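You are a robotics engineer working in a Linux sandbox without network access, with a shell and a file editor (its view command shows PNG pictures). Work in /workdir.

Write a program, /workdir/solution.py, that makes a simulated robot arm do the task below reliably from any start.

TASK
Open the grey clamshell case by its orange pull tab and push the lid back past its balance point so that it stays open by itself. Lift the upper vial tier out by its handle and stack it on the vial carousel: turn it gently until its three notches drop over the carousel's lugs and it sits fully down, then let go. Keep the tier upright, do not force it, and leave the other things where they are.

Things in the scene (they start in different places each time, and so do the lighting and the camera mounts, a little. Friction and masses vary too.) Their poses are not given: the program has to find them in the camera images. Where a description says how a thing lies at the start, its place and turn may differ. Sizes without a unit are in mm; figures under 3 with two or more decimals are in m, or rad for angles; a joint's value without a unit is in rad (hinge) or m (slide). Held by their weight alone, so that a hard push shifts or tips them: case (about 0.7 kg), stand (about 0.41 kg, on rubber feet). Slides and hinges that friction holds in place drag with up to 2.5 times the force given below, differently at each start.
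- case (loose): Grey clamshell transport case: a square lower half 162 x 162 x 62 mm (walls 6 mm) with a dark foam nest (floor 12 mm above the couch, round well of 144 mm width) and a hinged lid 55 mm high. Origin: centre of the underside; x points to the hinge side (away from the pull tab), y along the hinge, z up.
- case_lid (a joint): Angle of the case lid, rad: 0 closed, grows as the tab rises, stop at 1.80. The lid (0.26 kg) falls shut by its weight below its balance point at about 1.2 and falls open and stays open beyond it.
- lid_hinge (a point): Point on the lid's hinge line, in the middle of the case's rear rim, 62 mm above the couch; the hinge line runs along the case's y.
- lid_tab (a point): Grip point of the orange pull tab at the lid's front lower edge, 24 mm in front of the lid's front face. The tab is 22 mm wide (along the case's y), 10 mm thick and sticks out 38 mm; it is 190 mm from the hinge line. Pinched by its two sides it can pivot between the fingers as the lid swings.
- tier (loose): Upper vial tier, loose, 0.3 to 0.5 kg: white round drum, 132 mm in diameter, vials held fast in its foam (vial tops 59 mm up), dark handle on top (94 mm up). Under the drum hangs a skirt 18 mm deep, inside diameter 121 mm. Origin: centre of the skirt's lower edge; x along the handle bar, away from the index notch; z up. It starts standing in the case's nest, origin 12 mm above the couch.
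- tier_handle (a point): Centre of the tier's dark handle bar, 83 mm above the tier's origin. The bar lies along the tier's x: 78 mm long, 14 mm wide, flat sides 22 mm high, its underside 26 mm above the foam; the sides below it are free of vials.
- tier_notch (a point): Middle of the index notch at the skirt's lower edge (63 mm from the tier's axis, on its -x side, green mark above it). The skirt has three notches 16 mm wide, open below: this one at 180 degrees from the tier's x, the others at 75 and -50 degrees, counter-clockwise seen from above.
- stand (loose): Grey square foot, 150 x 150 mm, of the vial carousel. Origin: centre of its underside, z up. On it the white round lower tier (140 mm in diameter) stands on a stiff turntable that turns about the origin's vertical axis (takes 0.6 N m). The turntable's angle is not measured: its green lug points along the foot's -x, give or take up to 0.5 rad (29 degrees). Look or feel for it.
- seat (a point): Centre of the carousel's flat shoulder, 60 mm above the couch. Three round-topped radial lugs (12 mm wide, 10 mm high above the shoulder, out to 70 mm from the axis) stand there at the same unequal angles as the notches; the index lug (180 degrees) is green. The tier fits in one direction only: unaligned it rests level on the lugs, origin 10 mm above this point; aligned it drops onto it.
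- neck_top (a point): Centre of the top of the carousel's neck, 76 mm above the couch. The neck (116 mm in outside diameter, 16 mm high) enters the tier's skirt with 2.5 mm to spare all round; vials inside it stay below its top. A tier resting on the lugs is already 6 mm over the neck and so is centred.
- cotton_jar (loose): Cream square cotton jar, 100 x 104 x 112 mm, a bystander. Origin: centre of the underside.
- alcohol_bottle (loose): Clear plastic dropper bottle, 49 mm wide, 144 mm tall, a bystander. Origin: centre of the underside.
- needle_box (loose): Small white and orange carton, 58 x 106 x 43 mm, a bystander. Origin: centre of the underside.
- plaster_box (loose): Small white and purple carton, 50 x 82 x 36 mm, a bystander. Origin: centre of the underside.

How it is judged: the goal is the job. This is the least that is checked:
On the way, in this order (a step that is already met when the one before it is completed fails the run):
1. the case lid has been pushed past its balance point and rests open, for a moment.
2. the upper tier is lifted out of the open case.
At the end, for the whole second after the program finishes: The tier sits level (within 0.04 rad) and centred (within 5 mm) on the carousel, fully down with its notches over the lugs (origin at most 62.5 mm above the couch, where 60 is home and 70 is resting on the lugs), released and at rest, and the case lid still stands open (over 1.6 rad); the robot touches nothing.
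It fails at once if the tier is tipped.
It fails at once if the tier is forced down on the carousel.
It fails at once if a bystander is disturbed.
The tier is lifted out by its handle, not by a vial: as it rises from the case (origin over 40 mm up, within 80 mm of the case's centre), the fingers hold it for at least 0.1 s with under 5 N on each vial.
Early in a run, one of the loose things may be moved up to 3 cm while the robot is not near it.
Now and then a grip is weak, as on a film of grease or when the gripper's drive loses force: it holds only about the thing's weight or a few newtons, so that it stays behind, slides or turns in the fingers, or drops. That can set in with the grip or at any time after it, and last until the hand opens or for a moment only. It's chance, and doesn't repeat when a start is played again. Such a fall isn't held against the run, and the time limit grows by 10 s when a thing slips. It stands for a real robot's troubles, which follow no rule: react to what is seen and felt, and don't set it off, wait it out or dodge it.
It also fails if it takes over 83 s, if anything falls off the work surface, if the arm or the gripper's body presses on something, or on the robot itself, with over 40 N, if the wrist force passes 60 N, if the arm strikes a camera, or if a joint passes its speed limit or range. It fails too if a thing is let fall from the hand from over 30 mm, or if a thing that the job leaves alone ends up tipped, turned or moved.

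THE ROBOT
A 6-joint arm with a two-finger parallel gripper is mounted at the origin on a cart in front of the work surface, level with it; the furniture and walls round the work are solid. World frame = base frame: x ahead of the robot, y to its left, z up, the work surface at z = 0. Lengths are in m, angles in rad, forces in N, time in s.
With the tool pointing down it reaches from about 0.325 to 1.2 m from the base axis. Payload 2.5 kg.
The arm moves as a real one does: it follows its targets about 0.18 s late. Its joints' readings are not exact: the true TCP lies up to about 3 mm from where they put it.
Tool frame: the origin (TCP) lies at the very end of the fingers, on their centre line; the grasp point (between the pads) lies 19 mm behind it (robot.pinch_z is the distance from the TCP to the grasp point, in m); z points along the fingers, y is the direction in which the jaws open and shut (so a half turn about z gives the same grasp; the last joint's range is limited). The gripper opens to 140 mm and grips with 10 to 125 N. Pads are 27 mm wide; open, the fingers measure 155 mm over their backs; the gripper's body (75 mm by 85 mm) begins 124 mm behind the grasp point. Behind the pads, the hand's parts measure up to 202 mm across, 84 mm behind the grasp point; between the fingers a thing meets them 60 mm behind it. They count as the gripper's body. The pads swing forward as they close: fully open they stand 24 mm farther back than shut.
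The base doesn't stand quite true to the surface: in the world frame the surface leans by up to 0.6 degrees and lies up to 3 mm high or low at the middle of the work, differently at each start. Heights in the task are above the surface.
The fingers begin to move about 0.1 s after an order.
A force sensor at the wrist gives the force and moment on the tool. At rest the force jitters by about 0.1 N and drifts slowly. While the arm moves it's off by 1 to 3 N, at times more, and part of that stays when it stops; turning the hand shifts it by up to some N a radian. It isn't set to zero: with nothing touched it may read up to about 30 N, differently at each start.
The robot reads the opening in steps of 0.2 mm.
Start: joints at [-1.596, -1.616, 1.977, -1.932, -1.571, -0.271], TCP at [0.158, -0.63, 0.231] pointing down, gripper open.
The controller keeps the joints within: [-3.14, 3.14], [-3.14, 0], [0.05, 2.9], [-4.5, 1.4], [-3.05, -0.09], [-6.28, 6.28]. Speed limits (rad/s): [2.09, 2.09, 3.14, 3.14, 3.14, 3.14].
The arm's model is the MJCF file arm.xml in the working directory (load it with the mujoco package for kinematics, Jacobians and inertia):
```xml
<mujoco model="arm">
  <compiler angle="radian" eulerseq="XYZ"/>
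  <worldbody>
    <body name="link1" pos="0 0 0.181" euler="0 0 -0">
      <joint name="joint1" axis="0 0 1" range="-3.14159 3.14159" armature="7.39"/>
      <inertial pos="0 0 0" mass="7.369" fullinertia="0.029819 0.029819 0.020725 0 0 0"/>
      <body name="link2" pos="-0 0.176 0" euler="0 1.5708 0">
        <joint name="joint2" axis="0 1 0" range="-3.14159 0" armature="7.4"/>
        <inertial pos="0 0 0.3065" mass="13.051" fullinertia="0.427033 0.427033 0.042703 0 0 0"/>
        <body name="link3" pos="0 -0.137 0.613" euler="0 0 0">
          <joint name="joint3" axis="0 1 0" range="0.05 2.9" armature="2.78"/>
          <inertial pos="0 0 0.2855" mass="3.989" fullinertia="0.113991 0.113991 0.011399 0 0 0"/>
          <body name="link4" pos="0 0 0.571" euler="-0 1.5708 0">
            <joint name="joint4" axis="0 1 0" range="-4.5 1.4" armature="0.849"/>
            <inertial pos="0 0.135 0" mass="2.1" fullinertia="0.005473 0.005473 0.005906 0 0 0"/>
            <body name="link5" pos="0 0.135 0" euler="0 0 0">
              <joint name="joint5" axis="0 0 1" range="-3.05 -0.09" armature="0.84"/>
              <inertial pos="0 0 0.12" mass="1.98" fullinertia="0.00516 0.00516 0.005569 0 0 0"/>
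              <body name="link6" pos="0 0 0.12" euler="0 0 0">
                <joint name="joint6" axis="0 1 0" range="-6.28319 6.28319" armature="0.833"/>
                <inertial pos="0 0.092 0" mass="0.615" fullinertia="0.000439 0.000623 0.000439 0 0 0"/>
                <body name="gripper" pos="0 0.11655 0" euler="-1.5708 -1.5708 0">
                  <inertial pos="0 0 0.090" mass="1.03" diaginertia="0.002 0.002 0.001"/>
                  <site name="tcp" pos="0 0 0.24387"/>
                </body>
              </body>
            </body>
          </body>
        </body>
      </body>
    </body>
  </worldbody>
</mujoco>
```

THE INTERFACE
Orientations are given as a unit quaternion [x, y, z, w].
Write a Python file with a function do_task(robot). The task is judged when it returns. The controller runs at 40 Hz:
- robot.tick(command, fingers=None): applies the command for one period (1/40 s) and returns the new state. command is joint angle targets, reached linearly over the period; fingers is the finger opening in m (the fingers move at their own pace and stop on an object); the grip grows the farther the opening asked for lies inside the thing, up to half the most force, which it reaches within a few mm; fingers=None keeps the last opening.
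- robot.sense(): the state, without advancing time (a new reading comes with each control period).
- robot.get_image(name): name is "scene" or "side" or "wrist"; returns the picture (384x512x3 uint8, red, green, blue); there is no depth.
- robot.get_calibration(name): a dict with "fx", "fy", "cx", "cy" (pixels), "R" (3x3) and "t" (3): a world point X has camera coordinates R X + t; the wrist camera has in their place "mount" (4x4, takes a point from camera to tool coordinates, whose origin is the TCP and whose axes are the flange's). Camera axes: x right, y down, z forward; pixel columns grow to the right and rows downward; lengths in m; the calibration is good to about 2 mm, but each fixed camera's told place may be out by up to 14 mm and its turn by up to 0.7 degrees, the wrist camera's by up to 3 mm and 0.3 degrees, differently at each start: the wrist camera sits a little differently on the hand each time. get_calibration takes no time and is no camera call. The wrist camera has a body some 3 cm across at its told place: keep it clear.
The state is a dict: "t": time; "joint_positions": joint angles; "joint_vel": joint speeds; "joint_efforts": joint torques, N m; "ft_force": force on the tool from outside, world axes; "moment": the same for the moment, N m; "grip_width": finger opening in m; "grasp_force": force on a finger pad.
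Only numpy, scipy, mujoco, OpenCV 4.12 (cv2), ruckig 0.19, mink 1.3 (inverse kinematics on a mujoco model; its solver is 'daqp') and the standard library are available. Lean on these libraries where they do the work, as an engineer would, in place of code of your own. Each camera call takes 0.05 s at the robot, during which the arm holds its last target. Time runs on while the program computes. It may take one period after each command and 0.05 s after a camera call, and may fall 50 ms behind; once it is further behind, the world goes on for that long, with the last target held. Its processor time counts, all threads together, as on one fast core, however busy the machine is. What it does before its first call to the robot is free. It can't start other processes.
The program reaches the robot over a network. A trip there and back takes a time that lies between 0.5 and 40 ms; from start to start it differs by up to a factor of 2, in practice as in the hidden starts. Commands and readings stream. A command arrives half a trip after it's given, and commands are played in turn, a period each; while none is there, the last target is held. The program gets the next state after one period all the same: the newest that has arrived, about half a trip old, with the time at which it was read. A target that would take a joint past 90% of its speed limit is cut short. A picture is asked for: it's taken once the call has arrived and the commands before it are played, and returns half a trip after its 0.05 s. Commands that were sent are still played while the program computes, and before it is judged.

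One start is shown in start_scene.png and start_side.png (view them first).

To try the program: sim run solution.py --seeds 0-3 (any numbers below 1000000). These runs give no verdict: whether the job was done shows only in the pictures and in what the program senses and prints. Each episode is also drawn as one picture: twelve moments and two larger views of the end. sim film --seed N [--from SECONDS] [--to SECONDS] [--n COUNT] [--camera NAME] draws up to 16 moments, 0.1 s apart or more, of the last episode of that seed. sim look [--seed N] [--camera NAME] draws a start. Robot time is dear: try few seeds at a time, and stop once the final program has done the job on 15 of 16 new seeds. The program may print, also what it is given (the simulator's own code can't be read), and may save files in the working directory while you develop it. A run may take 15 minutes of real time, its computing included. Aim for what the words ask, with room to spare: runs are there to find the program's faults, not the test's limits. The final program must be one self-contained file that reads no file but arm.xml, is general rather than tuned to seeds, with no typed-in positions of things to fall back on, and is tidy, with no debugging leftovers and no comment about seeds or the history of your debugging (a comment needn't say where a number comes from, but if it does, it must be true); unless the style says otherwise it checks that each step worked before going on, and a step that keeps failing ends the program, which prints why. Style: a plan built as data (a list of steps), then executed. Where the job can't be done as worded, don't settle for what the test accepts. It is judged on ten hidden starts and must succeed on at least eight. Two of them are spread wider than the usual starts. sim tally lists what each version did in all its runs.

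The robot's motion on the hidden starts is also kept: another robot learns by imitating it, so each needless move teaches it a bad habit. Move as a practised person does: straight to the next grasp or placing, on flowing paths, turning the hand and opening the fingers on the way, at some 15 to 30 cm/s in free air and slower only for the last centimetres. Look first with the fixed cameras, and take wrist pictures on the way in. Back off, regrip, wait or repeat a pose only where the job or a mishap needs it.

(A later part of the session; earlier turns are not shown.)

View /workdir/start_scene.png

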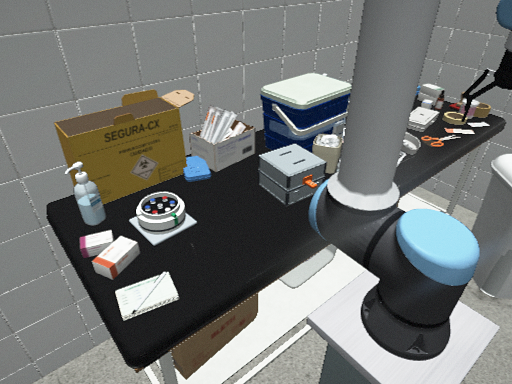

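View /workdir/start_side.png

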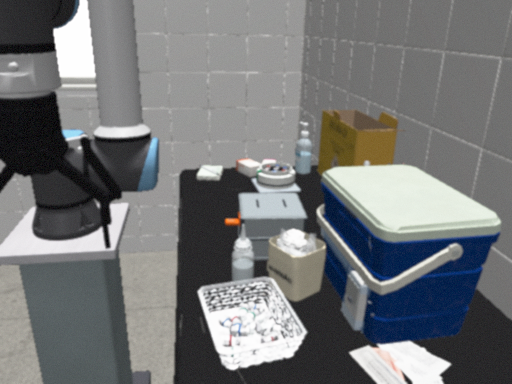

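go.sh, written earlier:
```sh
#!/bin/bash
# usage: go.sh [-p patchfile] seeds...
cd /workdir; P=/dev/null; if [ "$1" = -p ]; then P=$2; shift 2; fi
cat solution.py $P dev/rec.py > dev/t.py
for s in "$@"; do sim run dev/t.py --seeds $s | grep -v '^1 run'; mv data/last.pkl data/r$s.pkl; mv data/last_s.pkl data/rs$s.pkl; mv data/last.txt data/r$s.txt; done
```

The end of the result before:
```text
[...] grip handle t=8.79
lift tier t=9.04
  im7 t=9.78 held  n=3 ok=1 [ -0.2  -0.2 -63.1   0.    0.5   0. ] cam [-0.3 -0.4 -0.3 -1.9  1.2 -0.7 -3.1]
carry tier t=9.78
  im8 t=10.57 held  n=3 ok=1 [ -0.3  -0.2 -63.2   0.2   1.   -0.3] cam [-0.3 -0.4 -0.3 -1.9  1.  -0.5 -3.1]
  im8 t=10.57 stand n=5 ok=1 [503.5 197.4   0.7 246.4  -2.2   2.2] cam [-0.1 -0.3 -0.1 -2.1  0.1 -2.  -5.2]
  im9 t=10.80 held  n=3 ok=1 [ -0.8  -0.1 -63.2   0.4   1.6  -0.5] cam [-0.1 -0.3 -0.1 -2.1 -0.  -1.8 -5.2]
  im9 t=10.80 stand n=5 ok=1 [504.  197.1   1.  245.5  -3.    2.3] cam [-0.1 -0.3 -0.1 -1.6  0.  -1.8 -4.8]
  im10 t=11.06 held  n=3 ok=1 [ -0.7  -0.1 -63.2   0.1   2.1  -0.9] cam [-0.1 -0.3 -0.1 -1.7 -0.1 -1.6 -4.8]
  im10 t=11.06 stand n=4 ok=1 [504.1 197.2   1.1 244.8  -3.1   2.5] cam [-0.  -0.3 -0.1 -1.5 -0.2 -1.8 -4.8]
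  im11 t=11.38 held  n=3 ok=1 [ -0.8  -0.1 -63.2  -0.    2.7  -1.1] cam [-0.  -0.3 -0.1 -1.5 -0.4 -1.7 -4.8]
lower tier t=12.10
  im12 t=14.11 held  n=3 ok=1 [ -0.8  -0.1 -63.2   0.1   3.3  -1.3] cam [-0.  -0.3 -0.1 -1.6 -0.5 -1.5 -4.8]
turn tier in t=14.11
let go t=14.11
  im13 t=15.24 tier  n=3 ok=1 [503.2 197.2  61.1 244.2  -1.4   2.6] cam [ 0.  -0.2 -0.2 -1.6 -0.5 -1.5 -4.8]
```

```bash
cd /workdir; cat > dev/ba.py <<'E'
from c import *
import sys;sys.path.insert(0,'.')
from solution import *
from scipy.optimize import least_squares
from scipy.sparse import lil_matrix
seeds=[int(a) for a in sys.argv[1:]]
names={};x0=[];sg=[]
def par(k,v,s):
    if k not in names:
        v=np.atleast_1d(v);names[k]=np.arange(len(x0),len(x0)+len(v));x0.extend(v);sg.extend(np.broadcast_to(s,v.shape))
    return names[k]
obs=[]
for sd in seeds:
    S=pickle.load(open(f'data/rs{sd}.pkl','rb'));log,ims=pickle.load(open(f'data/r{sd}.pkl','rb'));gone=False
    for j,name,pts,px,hand,vel,mount,K,ok,est in S:
        if not ok or abs(est[3])>1.5: continue
        if name=='held':gone=True
        t=ims[j][4]['t'];key=(sd,name,(name=='stand' and t<6) or (name=='tier' and gone))
        io=par(key,est,[.003,.0005,.003,.005,.005,.003] if name=='held' else [.03,.03,.004,.1,.005,.005])
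        if name=='held': x0[io[0]:io[-1]+1]=pose(z=-.064)
        ig=[par(('g','tier' if name=='held' else name,tuple(p.round(4))),p,[.001,.001,.0005 if name in('held','tier') else .02]) for p in pts]
        obs.append((sd,j,name,io,ig,par(('m',sd),np.zeros(6),[.002]*3+[.003]*3),par(('t',sd,j),0.,.004),par(('fk',sd,j),np.zeros(6),[.0002]*3+[.0003]*3),px,hand,vel,mount,K,ims[j][4]['t']-ims[j][3]['t']))
ik=par('lens',np.zeros(4),[.1,.02,.02,.05]);it=par('delay',0.,.03)
x0=np.array(x0);sg=np.array(sg)
def one(x,o):
    sd,j,name,io,ig,im,itj,ifk,px,hand,vel,mount,K,_=o
    C=mount@frame(x[im])
    if name!='held':C=frame(hand+vel*(x[it]+x[itj]))@frame(x[ifk])@C
    Y=transform(np.linalg.inv(C)@frame(x[io]),np.array([x[g] for g in ig]));n=Y[:,:2]/Y[:,2:];r2=(n**2).sum(1,keepdims=True);k=x[ik]
    n=n*(1+k[0]*r2+k[3]*r2**2)*(1+k[1:3])
    return (n*[K[0,0],K[1,1]]+K[:2,2]-px).ravel()/.12
x=x0.copy()
for _ in range(5):
    A=np.diag(1/sg**2);b=-(x-x0)/sg**2
    for o in obs:
        u=np.concatenate([o[3],*o[4],o[5],o[6],o[7],ik,it]);r=one(x,o);J=[]
        for i in u: y=x.copy();y[i]+=1e-6;J.append((one(y,o)-r)/1e-6)
        J=np.array(J).T;w=1/(1+(r/3)**2);A[np.ix_(u,u)]+=J.T@(J*w[:,None]);b[u]-=J.T@(r*w)
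    x+=np.linalg.solve(A,b)
sd_=np.sqrt(np.diag(np.linalg.inv(A)))
for k,i in names.items():
    if k[0] in 'gm' if isinstance(k[0],str) else 0 or 0: print(k if k[0]=='m' else (k[1],np.array(k[2])*1000),(x[i]*1000).round(1),(sd_[i]*1000).round(1))
print('lens',x[ik],sd_[ik],'delay',x[it],sd_[it])
for n in ('case','stand','tier','held'): print(n,np.concatenate([one(x,o) for o in obs if o[2]==n]).std()*.12)
for k,i in names.items():
    if not isinstance(k[0],str): print(k,(x[i]*1000).round(1))
print(sorted({(round(o[-1],3),round(float(x[o[6]][0]*1000),1)) for o in obs if np.linalg.norm(o[10][:2])>.15 and o[2]!='held'}))
E
python dev/ba.py 0 1 2 4 5
```

```text
('stand', array([-18. , -31.2,  71. ])) [-18.1 -31.3  70.3] [0.6 0.5 1.9]
('stand', array([18. , 31.2, 71. ])) [18.  31.3 70.5] [0.6 0.5 1.9]
('stand', array([-18. ,  31.2,  71. ])) [-18.1  31.3  70.5] [0.6 0.5 1.9]
('m', 0) [-0.6 -0.4  1.   1.4  2.9 -0.2] [0.7 1.6 1.4 1.2 1.6 2. ]
('case', array([-36.,   0., 117.])) [-35.    0.  124.6] [0.7 1.  2.2]
('case', array([ 36.,   0., 117.])) [ 35.   -0.  124.9] [0.7 1.  2.2]
('stand', array([ 18. , -31.2,  71. ])) [ 18.  -31.3  70.3] [0.6 0.5 1.9]
('stand', array([36.,  0., 71.])) [36.1  0.  70.4] [0.5 0.6 1.9]
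('tier', array([ 26.4, -37.7,  57. ])) [ 26.1 -37.7  57.1] [0.5 0.4 0.5]
('tier', array([48.,  0., 57.])) [48.2  0.1 57.1] [0.5 0.4 0.5]
('tier', array([26.4, 37.7, 57. ])) [26.  37.8 56.9] [0.5 0.5 0.4]
('m', 1) [ 2.4 -1.1  0.1  0.2  0.2  1.9] [0.8 1.5 1.4 1.8 2.1 2.4]
('tier', array([-26.4, -37.7,  57. ])) [-26.4 -38.3  57. ] [0.6 0.4 0.5]
('m', 2) [ 0.  -0.6  0.3 -2.5  0.4 -2.4] [0.7 1.5 1.4 1.7 1.6 1.8]
('m', 4) [ 0.7 -0.   0.5  0.2 -0.5  0.4] [0.7 1.5 1.4 1.4 1.5 1.8]
('m', 5) [-0.3  0.2 -0.  -1.2  1.2 -3. ] [0.8 1.5 1.4 1.5 1.9 2.1]
lens [ 0.0006 -0.0028 -0.0022 -0.0018] [0.0031 0.0033 0.0036 0.0026] delay [-0.0039] [0.0008]
case 0.042197053252275185
stand 0.024205873323372287
tier 0.03769559610644564
held 0.051767316619594765
(0, 'stand', True) [ 568.4 -142.8    3.3  -24.7    0.7    0.6]
(0, 'case', False) [558.5 141.2   1.1 -56.4   3.1  -0. ]
(0, 'stand', False) [ 571.  -159.7    3.4  -23.1   -3.5    3.1]
(0, 'tier', False) [ 558.5  143.6   16.5 -158.3    3.2    0.8]
(0, 'held', False) [ -0.5  -0.  -62.7  -0.1  -0.8   0.3]
(0, 'tier', True) [ 570.6 -158.3   62.7  -27.6   -0.8    5. ]
(1, 'case', False) [ 541.  -173.1   -2.8  186.8    2.     0. ]
(1, 'tier', False) [ 541.6 -174.8   13.9  285.7    4.5   -0.5]
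(1, 'held', False) [ -0.5   0.2 -64.4   0.5   1.2  -0.4]
(1, 'stand', False) [493.7 200.1   1.1 377.6   2.8  -1.4]
(1, 'tier', True) [493.2 200.6  61.6 375.4   4.9   0.4]
(2, 'stand', True) [576.1  11.2   0.4 -54.4  -0.   -0.9]
(2, 'case', False) [ 560.1  201.    -2.9 -205.7   -4.9    0. ]
(2, 'stand', False) [575.7  11.1   1.1 -53.5  -2.8   3.9]
(2, 'tier', False) [ 560.2  201.9   13.5 -257.4   -1.     0.1]
(2, 'held', False) [ -0.3  -0.1 -63.2   0.5  -0.2  -0.2]
(2, 'tier', True) [575.2  11.2  60.2 -55.1  -0.3   1. ]
(4, 'case', False) [ 589.9  167.5   -2.5 -204.9    3.4   -0. ]
(4, 'stand', True) [530.9 -18.9   2.3 127.5   1.4  -1.6]
(4, 'stand', False) [530.4 -19.1   1.7 127.5   2.3  -2.3]
(4, 'tier', False) [ 590.6  170.    13.3 -253.1    4.3    0.7]
(4, 'held', False) [ -1.3  -0.  -62.8   1.3  -0.6   0.1]
(4, 'tier', True) [530.8 -18.4  61.8 126.6   2.2  -1.8]
(5, 'case', False) [ 594.3 -134.7   -6.9 -110.7   -1.7    0. ]
(5, 'stand', False) [502.6 198.6   1.  244.3  -3.2   2. ]
(5, 'tier', False) [ 595.8 -134.7   10.6 -158.2    0.6    0.2]
(5, 'held', False) [ -1.3  -0.1 -63.4  -1.6  -0.9  -0.2]
(5, 'tier', True) [502.4 196.9  60.7 242.7  -1.3   2.5]
[(0.05, -1.2), (0.05, 0.2), (0.05, 1.0), (0.05, 2.7), (0.05, 3.5), (0.058, -0.6), (0.058, -0.1), (0.058, 0.0), (0.058, 0.1), (0.058, 2.0), (0.058, 2.7), (0.058, 2.9), (0.058, 3.1), (0.058, 3.4), (0.058, 3.5), (0.058, 5.0), (0.067, -5.4), (0.067, -5.0), (0.067, -4.8), (0.067, -4.7), (0.067, -3.8)]
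```

```bash
cd /workdir; cat > dev/ed.py <<'E'
class Ed:
    def __enter__(s): s.s=open('/workdir/solution.py').read(); return s
    def __call__(s,a,b):
        assert s.s.count(a)==1,(s.s.count(a),a)
        s.s=s.s.replace(a,b)
    def __exit__(s,t,*a):
        if t is None: open('/workdir/solution.py','w').write(s.s)
E
PYTHONPATH=dev python - <<'E'
from ed import Ed
with Ed() as rep:
    i=rep.s.index("def make_caps");j=rep.s.index("@dataclass\nclass Sighting")
    rep.s=rep.s[:i]+'''STAND_CAPS = Caps("brbbr", np.array([[0.036 * np.cos(a), 0.036 * np.sin(a), 0.0705]
                                     for a in np.radians([-120, -60, 0, 60, 120])]), 0.0075)
TIER_CAPS = Caps("rbbrb", np.array([[-0.026, -0.0377, 0.057], [0.026, -0.0377, 0.057], [0.0481, 0.0, 0.057],
                                    [0.026, 0.0377, 0.057], [-0.0481, 0.0, 0.057]]), 0.008)
LID_SLOTS = np.array([[-0.035, 0.0, SLOT_HEIGHT], [0.035, 0.0, SLOT_HEIGHT]])


'''+rep.s[j:]
    rep.s=rep.s.replace("LID_TOP = 0.117","SLOT_HEIGHT = 0.1205  # of the two dark slots on the shut lid").replace("LID_TOP","SLOT_HEIGHT")
    rep("""        velocity = difference(self.hand, before) / max(self.state["t"] - start, CAMERA_TIME)
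        hand, mount = self.hand - CAMERA_TIME * velocity, FLIP @ cal["mount"]
""","""        elapsed = max(self.state["t"] - start, CAMERA_TIME)
        age = np.clip(elapsed - 0.007, CAMERA_TIME + 0.002, CAMERA_TIME + 0.009)  # of the picture
        velocity = difference(self.hand, before) / elapsed
        hand, mount = self.hand - age * velocity, FLIP @ cal["mount"]
""")
    rep("[0.003] * 3 + [0.005])","[0.003] * 3 + [0.003])")
    rep("PIXEL_SPREAD = 0.2","PIXEL_SPREAD = 0.12")
E
dev/go.sh 6 7 8 9 10 11; python dev/ba.py 6 7 8 9 10 11; grep -h -A1 -B1 'lower tier' data/r{6,7,8,9,10,11}.txt
```

```text
seed 6: ran (17.27 s)
  peaks (forces smoothed over 0.04 s; joint_speed as a share of its limit): {'wrist_N': 10.14, 'joint_speed': 0.42}
  printed:
    Done: the tier is seen 0.7 mm off centre, -1.2 mm above the seat
seed 6 drawn, picture: /workdir/pics/film_26_6.png
seed 7: ran (16.05 s)
  peaks (forces smoothed over 0.04 s; joint_speed as a share of its limit): {'wrist_N': 10.35, 'joint_speed': 0.33}
  printed:
    Done: the tier is seen 1.0 mm off centre, -0.4 mm above the seat
seed 7 drawn, picture: /workdir/pics/film_27_7.png
seed 8: ran (17.07 s)
  peaks (forces smoothed over 0.04 s; joint_speed as a share of its limit): {'wrist_N': 9.34, 'joint_speed': 0.41}
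  printed:
    Done: the tier is seen 0.7 mm off centre, -1.5 mm above the seat
seed 8 drawn, picture: /workdir/pics/film_28_8.png
seed 9: ran (19.07 s)
  peaks (forces smoothed over 0.04 s; joint_speed as a share of its limit): {'wrist_N': 10.07, 'joint_speed': 0.34}
  printed:
    9.8 s, lift tier: the tier slipped out
    Done: the tier is seen 0.9 mm off centre, -1.5 mm above the seat
seed 9 drawn, picture: /workdir/pics/film_29_9.png
seed 10: ran (16.49 s)
  peaks (forces smoothed over 0.04 s; joint_speed as a share of its limit): {'wrist_N': 11.28, 'joint_speed': 0.36}
  printed:
    Done: the tier is seen 0.3 mm off centre, -0.8 mm above the seat
seed 10 drawn, picture: /workdir/pics/film_30_10.png
seed 11: ran (17.62 s)
  peaks (forces smoothed over 0.04 s; joint_speed as a share of its limit): {'wrist_N': 10.03, 'joint_speed': 0.42}
  printed:
    Done: the tier is seen 0.6 mm off centre, -2.1 mm above the seat
seed 11 drawn, picture: /workdir/pics/film_31_11.png
('case', array([-35. ,   0. , 120.5])) [-35.2  -0.  121. ] [0.7 0.9 2.1]
('case', array([ 35. ,   0. , 120.5])) [ 35.2   0.  120.9] [0.7 0.9 2.2]
('m', 6) [-0.5  0.1  1.7  0.5  0.7  1. ] [0.7 1.1 1.4 1.4 1.6 1.9]
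('stand', array([-18. , -31.2,  70.5])) [-18.1 -31.3  71.9] [0.6 0.5 1.8]
('stand', array([ 18. , -31.2,  70.5])) [ 18.1 -31.3  71.9] [0.6 0.5 1.8]
('stand', array([36. ,  0. , 70.5])) [36.1 -0.  71.9] [0.5 0.6 1.8]
('stand', array([18. , 31.2, 70.5])) [18.  31.3 71.9] [0.6 0.5 1.8]
('stand', array([-18. ,  31.2,  70.5])) [-18.1  31.3  71.8] [0.6 0.5 1.8]
('tier', array([ 26. , -37.7,  57. ])) [ 26.1 -37.6  56.8] [0.5 0.4 0.5]
('tier', array([48.1,  0. , 57. ])) [48.4  0.3 57.3] [0.5 0.4 0.4]
('tier', array([26. , 37.7, 57. ])) [26.1 38.1 57. ] [0.5 0.4 0.4]
('m', 7) [1.2 0.3 1.  2.1 0.3 0.2] [0.7 1.4 1.4 1.6 1.8 1.8]
('m', 8) [ 1.2 -0.8  0.6 -2.7 -0.7  0.3] [0.7 1.2 1.4 1.7 1.7 1.7]
('m', 9) [-0.8  0.6  0.7 -1.2 -1.5 -4.9] [0.7 1.1 1.4 1.5 1.8 1.8]
('m', 10) [ 1.9 -0.5  0.   0.8  3.   0.5] [0.8 1.5 1.4 1.8 2.  2.1]
('tier', array([-26. , -37.7,  57. ])) [-26.5 -38.2  57. ] [0.5 0.4 0.5]
('m', 11) [-0.8 -0.6 -0.3 -1.3 -0.2  0.8] [0.7 1.4 1.4 1.5 1.5 1.8]
lens [-0.0051 -0.0046 -0.005   0.0028] [0.0026 0.0026 0.0029 0.0018] delay [-0.0027] [0.0007]
case 0.06924749074318617
stand 0.048761248271013406
tier 0.062340065252458485
held 0.06162938362529469
(6, 'case', False) [531.2 164.1   5.  -57.4   5.6   0. ]
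(6, 'stand', False) [614.3 -94.1   4.1 394.1   3.1   0.8]
(6, 'tier', False) [ 527.9  162.7   15.8 -401.2    6.     1.2]
(6, 'held', False) [ -0.9  -0.1 -61.8  -0.2  -0.2   0.6]
(6, 'tier', True) [613.6 -93.2  63.1 392.1   1.4   1.5]
(7, 'case', False) [ 558.2 -143.1    1.6 -136.8   -3.2    0. ]
(7, 'stand', False) [533.6 112.1   3.2 104.8  -5.8   4.5]
(7, 'tier', False) [ 557.9 -141.5   13.  -309.    -2.3    1.1]
(7, 'held', False) [  1.1   0.  -62.4   0.7   0.9   0.4]
(7, 'tier', True) [532.1 111.2  62.8 103.7  -4.    3.4]
(8, 'case', False) [521.5 151.3   1.  139.7   1.7  -0. ]
(8, 'stand', True) [ 601.   -64.5    2.3 -370.6    0.9   -1.5]
(8, 'stand', False) [ 600.6  -64.4    2.  -370.8    0.7   -2.6]
(8, 'tier', False) [520.5 149.4  11.6 -82.5   2.4   0.3]
(8, 'held', False) [  0.2   0.1 -62.2  -0.7  -1.1  -0.4]
(8, 'tier', True) [ 599.4  -63.9   60.7 -372.4   -0.5   -3.8]
(9, 'case', False) [580.5 -59.    0.5  52.8  -4.1   0. ]
(9, 'stand', False) [ 685.4  192.1    0.4 -343.     1.1   -3. ]
(9, 'tier', False) [ 575.9  -59.8   13.1 -136.6   -4.5   -1.5]
(9, 'held', False) [ -0.7  -0.  -63.3   0.4   0.2  -0.8]
(9, 'tier', True) [ 684.4  192.4   59.6 -343.     0.2   -2.8]
(10, 'case', False) [ 569.5   -9.7    1.2 -121.3    2.7    0. ]
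(10, 'stand', False) [565.7 219.4   1.7 161.   -0.5   3.4]
(10, 'tier', False) [567.2  -8.8  13.1 -17.9   5.5  -2.8]
(10, 'held', False) [ -0.5   0.1 -64.    0.4  -0.4   1.3]
(10, 'tier', True) [565.1 219.   61.  159.8   1.    2.3]
(11, 'case', False) [ 540.8  146.4   -3.1 -234.    -3.4    0. ]
(11, 'stand', False) [ 636.7  -68.2    0.8 -409.5   -5.6   -1.2]
(11, 'tier', False) [ 540.1  144.5    8.4 -124.7   -0.6   -2.6]
(11, 'held', False) [  0.8  -0.  -63.5   0.   -1.3  -0.7]
(11, 'tier', True) [ 635.   -67.6   58.7 -411.8   -5.7   -1.9]
[(0.05, -4.9), (0.05, -4.2), (0.05, -3.7), (0.05, 0.2), (0.05, 0.3), (0.05, 1.6), (0.05, 2.1), (0.05, 3.3), (0.05, 3.4), (0.05, 3.6), (0.05, 4.2), (0.05, 4.4), (0.05, 5.2), (0.058, -5.3), (0.058, -4.3), (0.058, -3.2), (0.058, -1.3), (0.058, -1.0), (0.058, -0.4), (0.058, -0.1), (0.058, 2.9), (0.058, 3.1), (0.058, 3.2), (0.058, 4.4), (0.058, 4.7), (0.067, -2.4), (0.067, 2.3)]
  im11 t=11.92 held  n=3 ok=1 [ -0.6  -0.1 -62.5   1.2  -0.7  -1.4] cam [-0.6 -0.   2.2  0.7  1.2  1.5  0.3]
lower tier t=12.64
  im12 t=14.85 held  n=3 ok=1 [ -0.6  -0.1 -62.5   1.1  -1.1  -1.8] cam [-0.6 -0.1  2.2  0.6  1.   1.4  0.3]
--
  im11 t=10.82 held  n=3 ok=1 [  1.3   0.2 -62.8   1.7   0.3  -1.4] cam [ 1.5  0.1  1.3  2.3 -1.2  0.  -0.1]
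lower tier t=11.54
  im12 t=13.62 held  n=3 ok=1 [  1.3   0.2 -62.7   1.8   0.2  -1.6] cam [ 1.5  0.1  1.3  2.3 -1.3 -0.  -0.1]
--
  im10 t=11.54 held  n=3 ok=1 [ -0.2   0.  -62.5  -0.1  -1.2  -1.5] cam [ 1.4 -0.4  1.  -2.  -1.  -0.1 -1.5]
lower tier t=12.27
  im11 t=14.65 held  n=3 ok=1 [ -0.2  -0.  -62.4   0.   -2.1  -2.2] cam [ 1.5 -0.4  1.  -2.2 -1.3 -0.3 -1.6]
--
  im14 t=13.62 held  n=3 ok=1 [  0.5  -0.  -63.6   1.7   0.   -1.6] cam [-0.1  0.1  0.7 -1.4 -3.7 -1.8 -3. ]
lower tier t=14.34
  im15 t=16.62 held  n=3 ok=1 [  0.5  -0.  -63.6   1.7  -0.6  -2.3] cam [-0.   0.2  0.7 -1.5 -4.1 -2.  -3. ]
--
  im10 t=11.25 held  n=3 ok=1 [ -0.9   0.2 -64.4   2.   -1.   -0.1] cam [2.5 0.1 0.6 0.4 0.6 1.4 0.9]
lower tier t=11.97
  im11 t=14.06 held  n=3 ok=1 [ -0.9   0.2 -64.4   1.9  -1.   -0. ] cam [2.5 0.1 0.6 0.4 0.6 1.3 0.9]
--
  im11 t=12.02 held  n=3 ok=1 [ -0.3   0.  -63.4   0.9  -1.5  -2. ] cam [-0.3  0.3 -0.1 -1.1 -2.  -0.8 -7.1]
lower tier t=12.74
  im12 t=15.20 held  n=3 ok=1 [ -0.3   0.  -63.4   1.   -2.4  -2.5] cam [-0.3  0.2 -0.1 -1.2 -2.2 -1.  -7.2]
```

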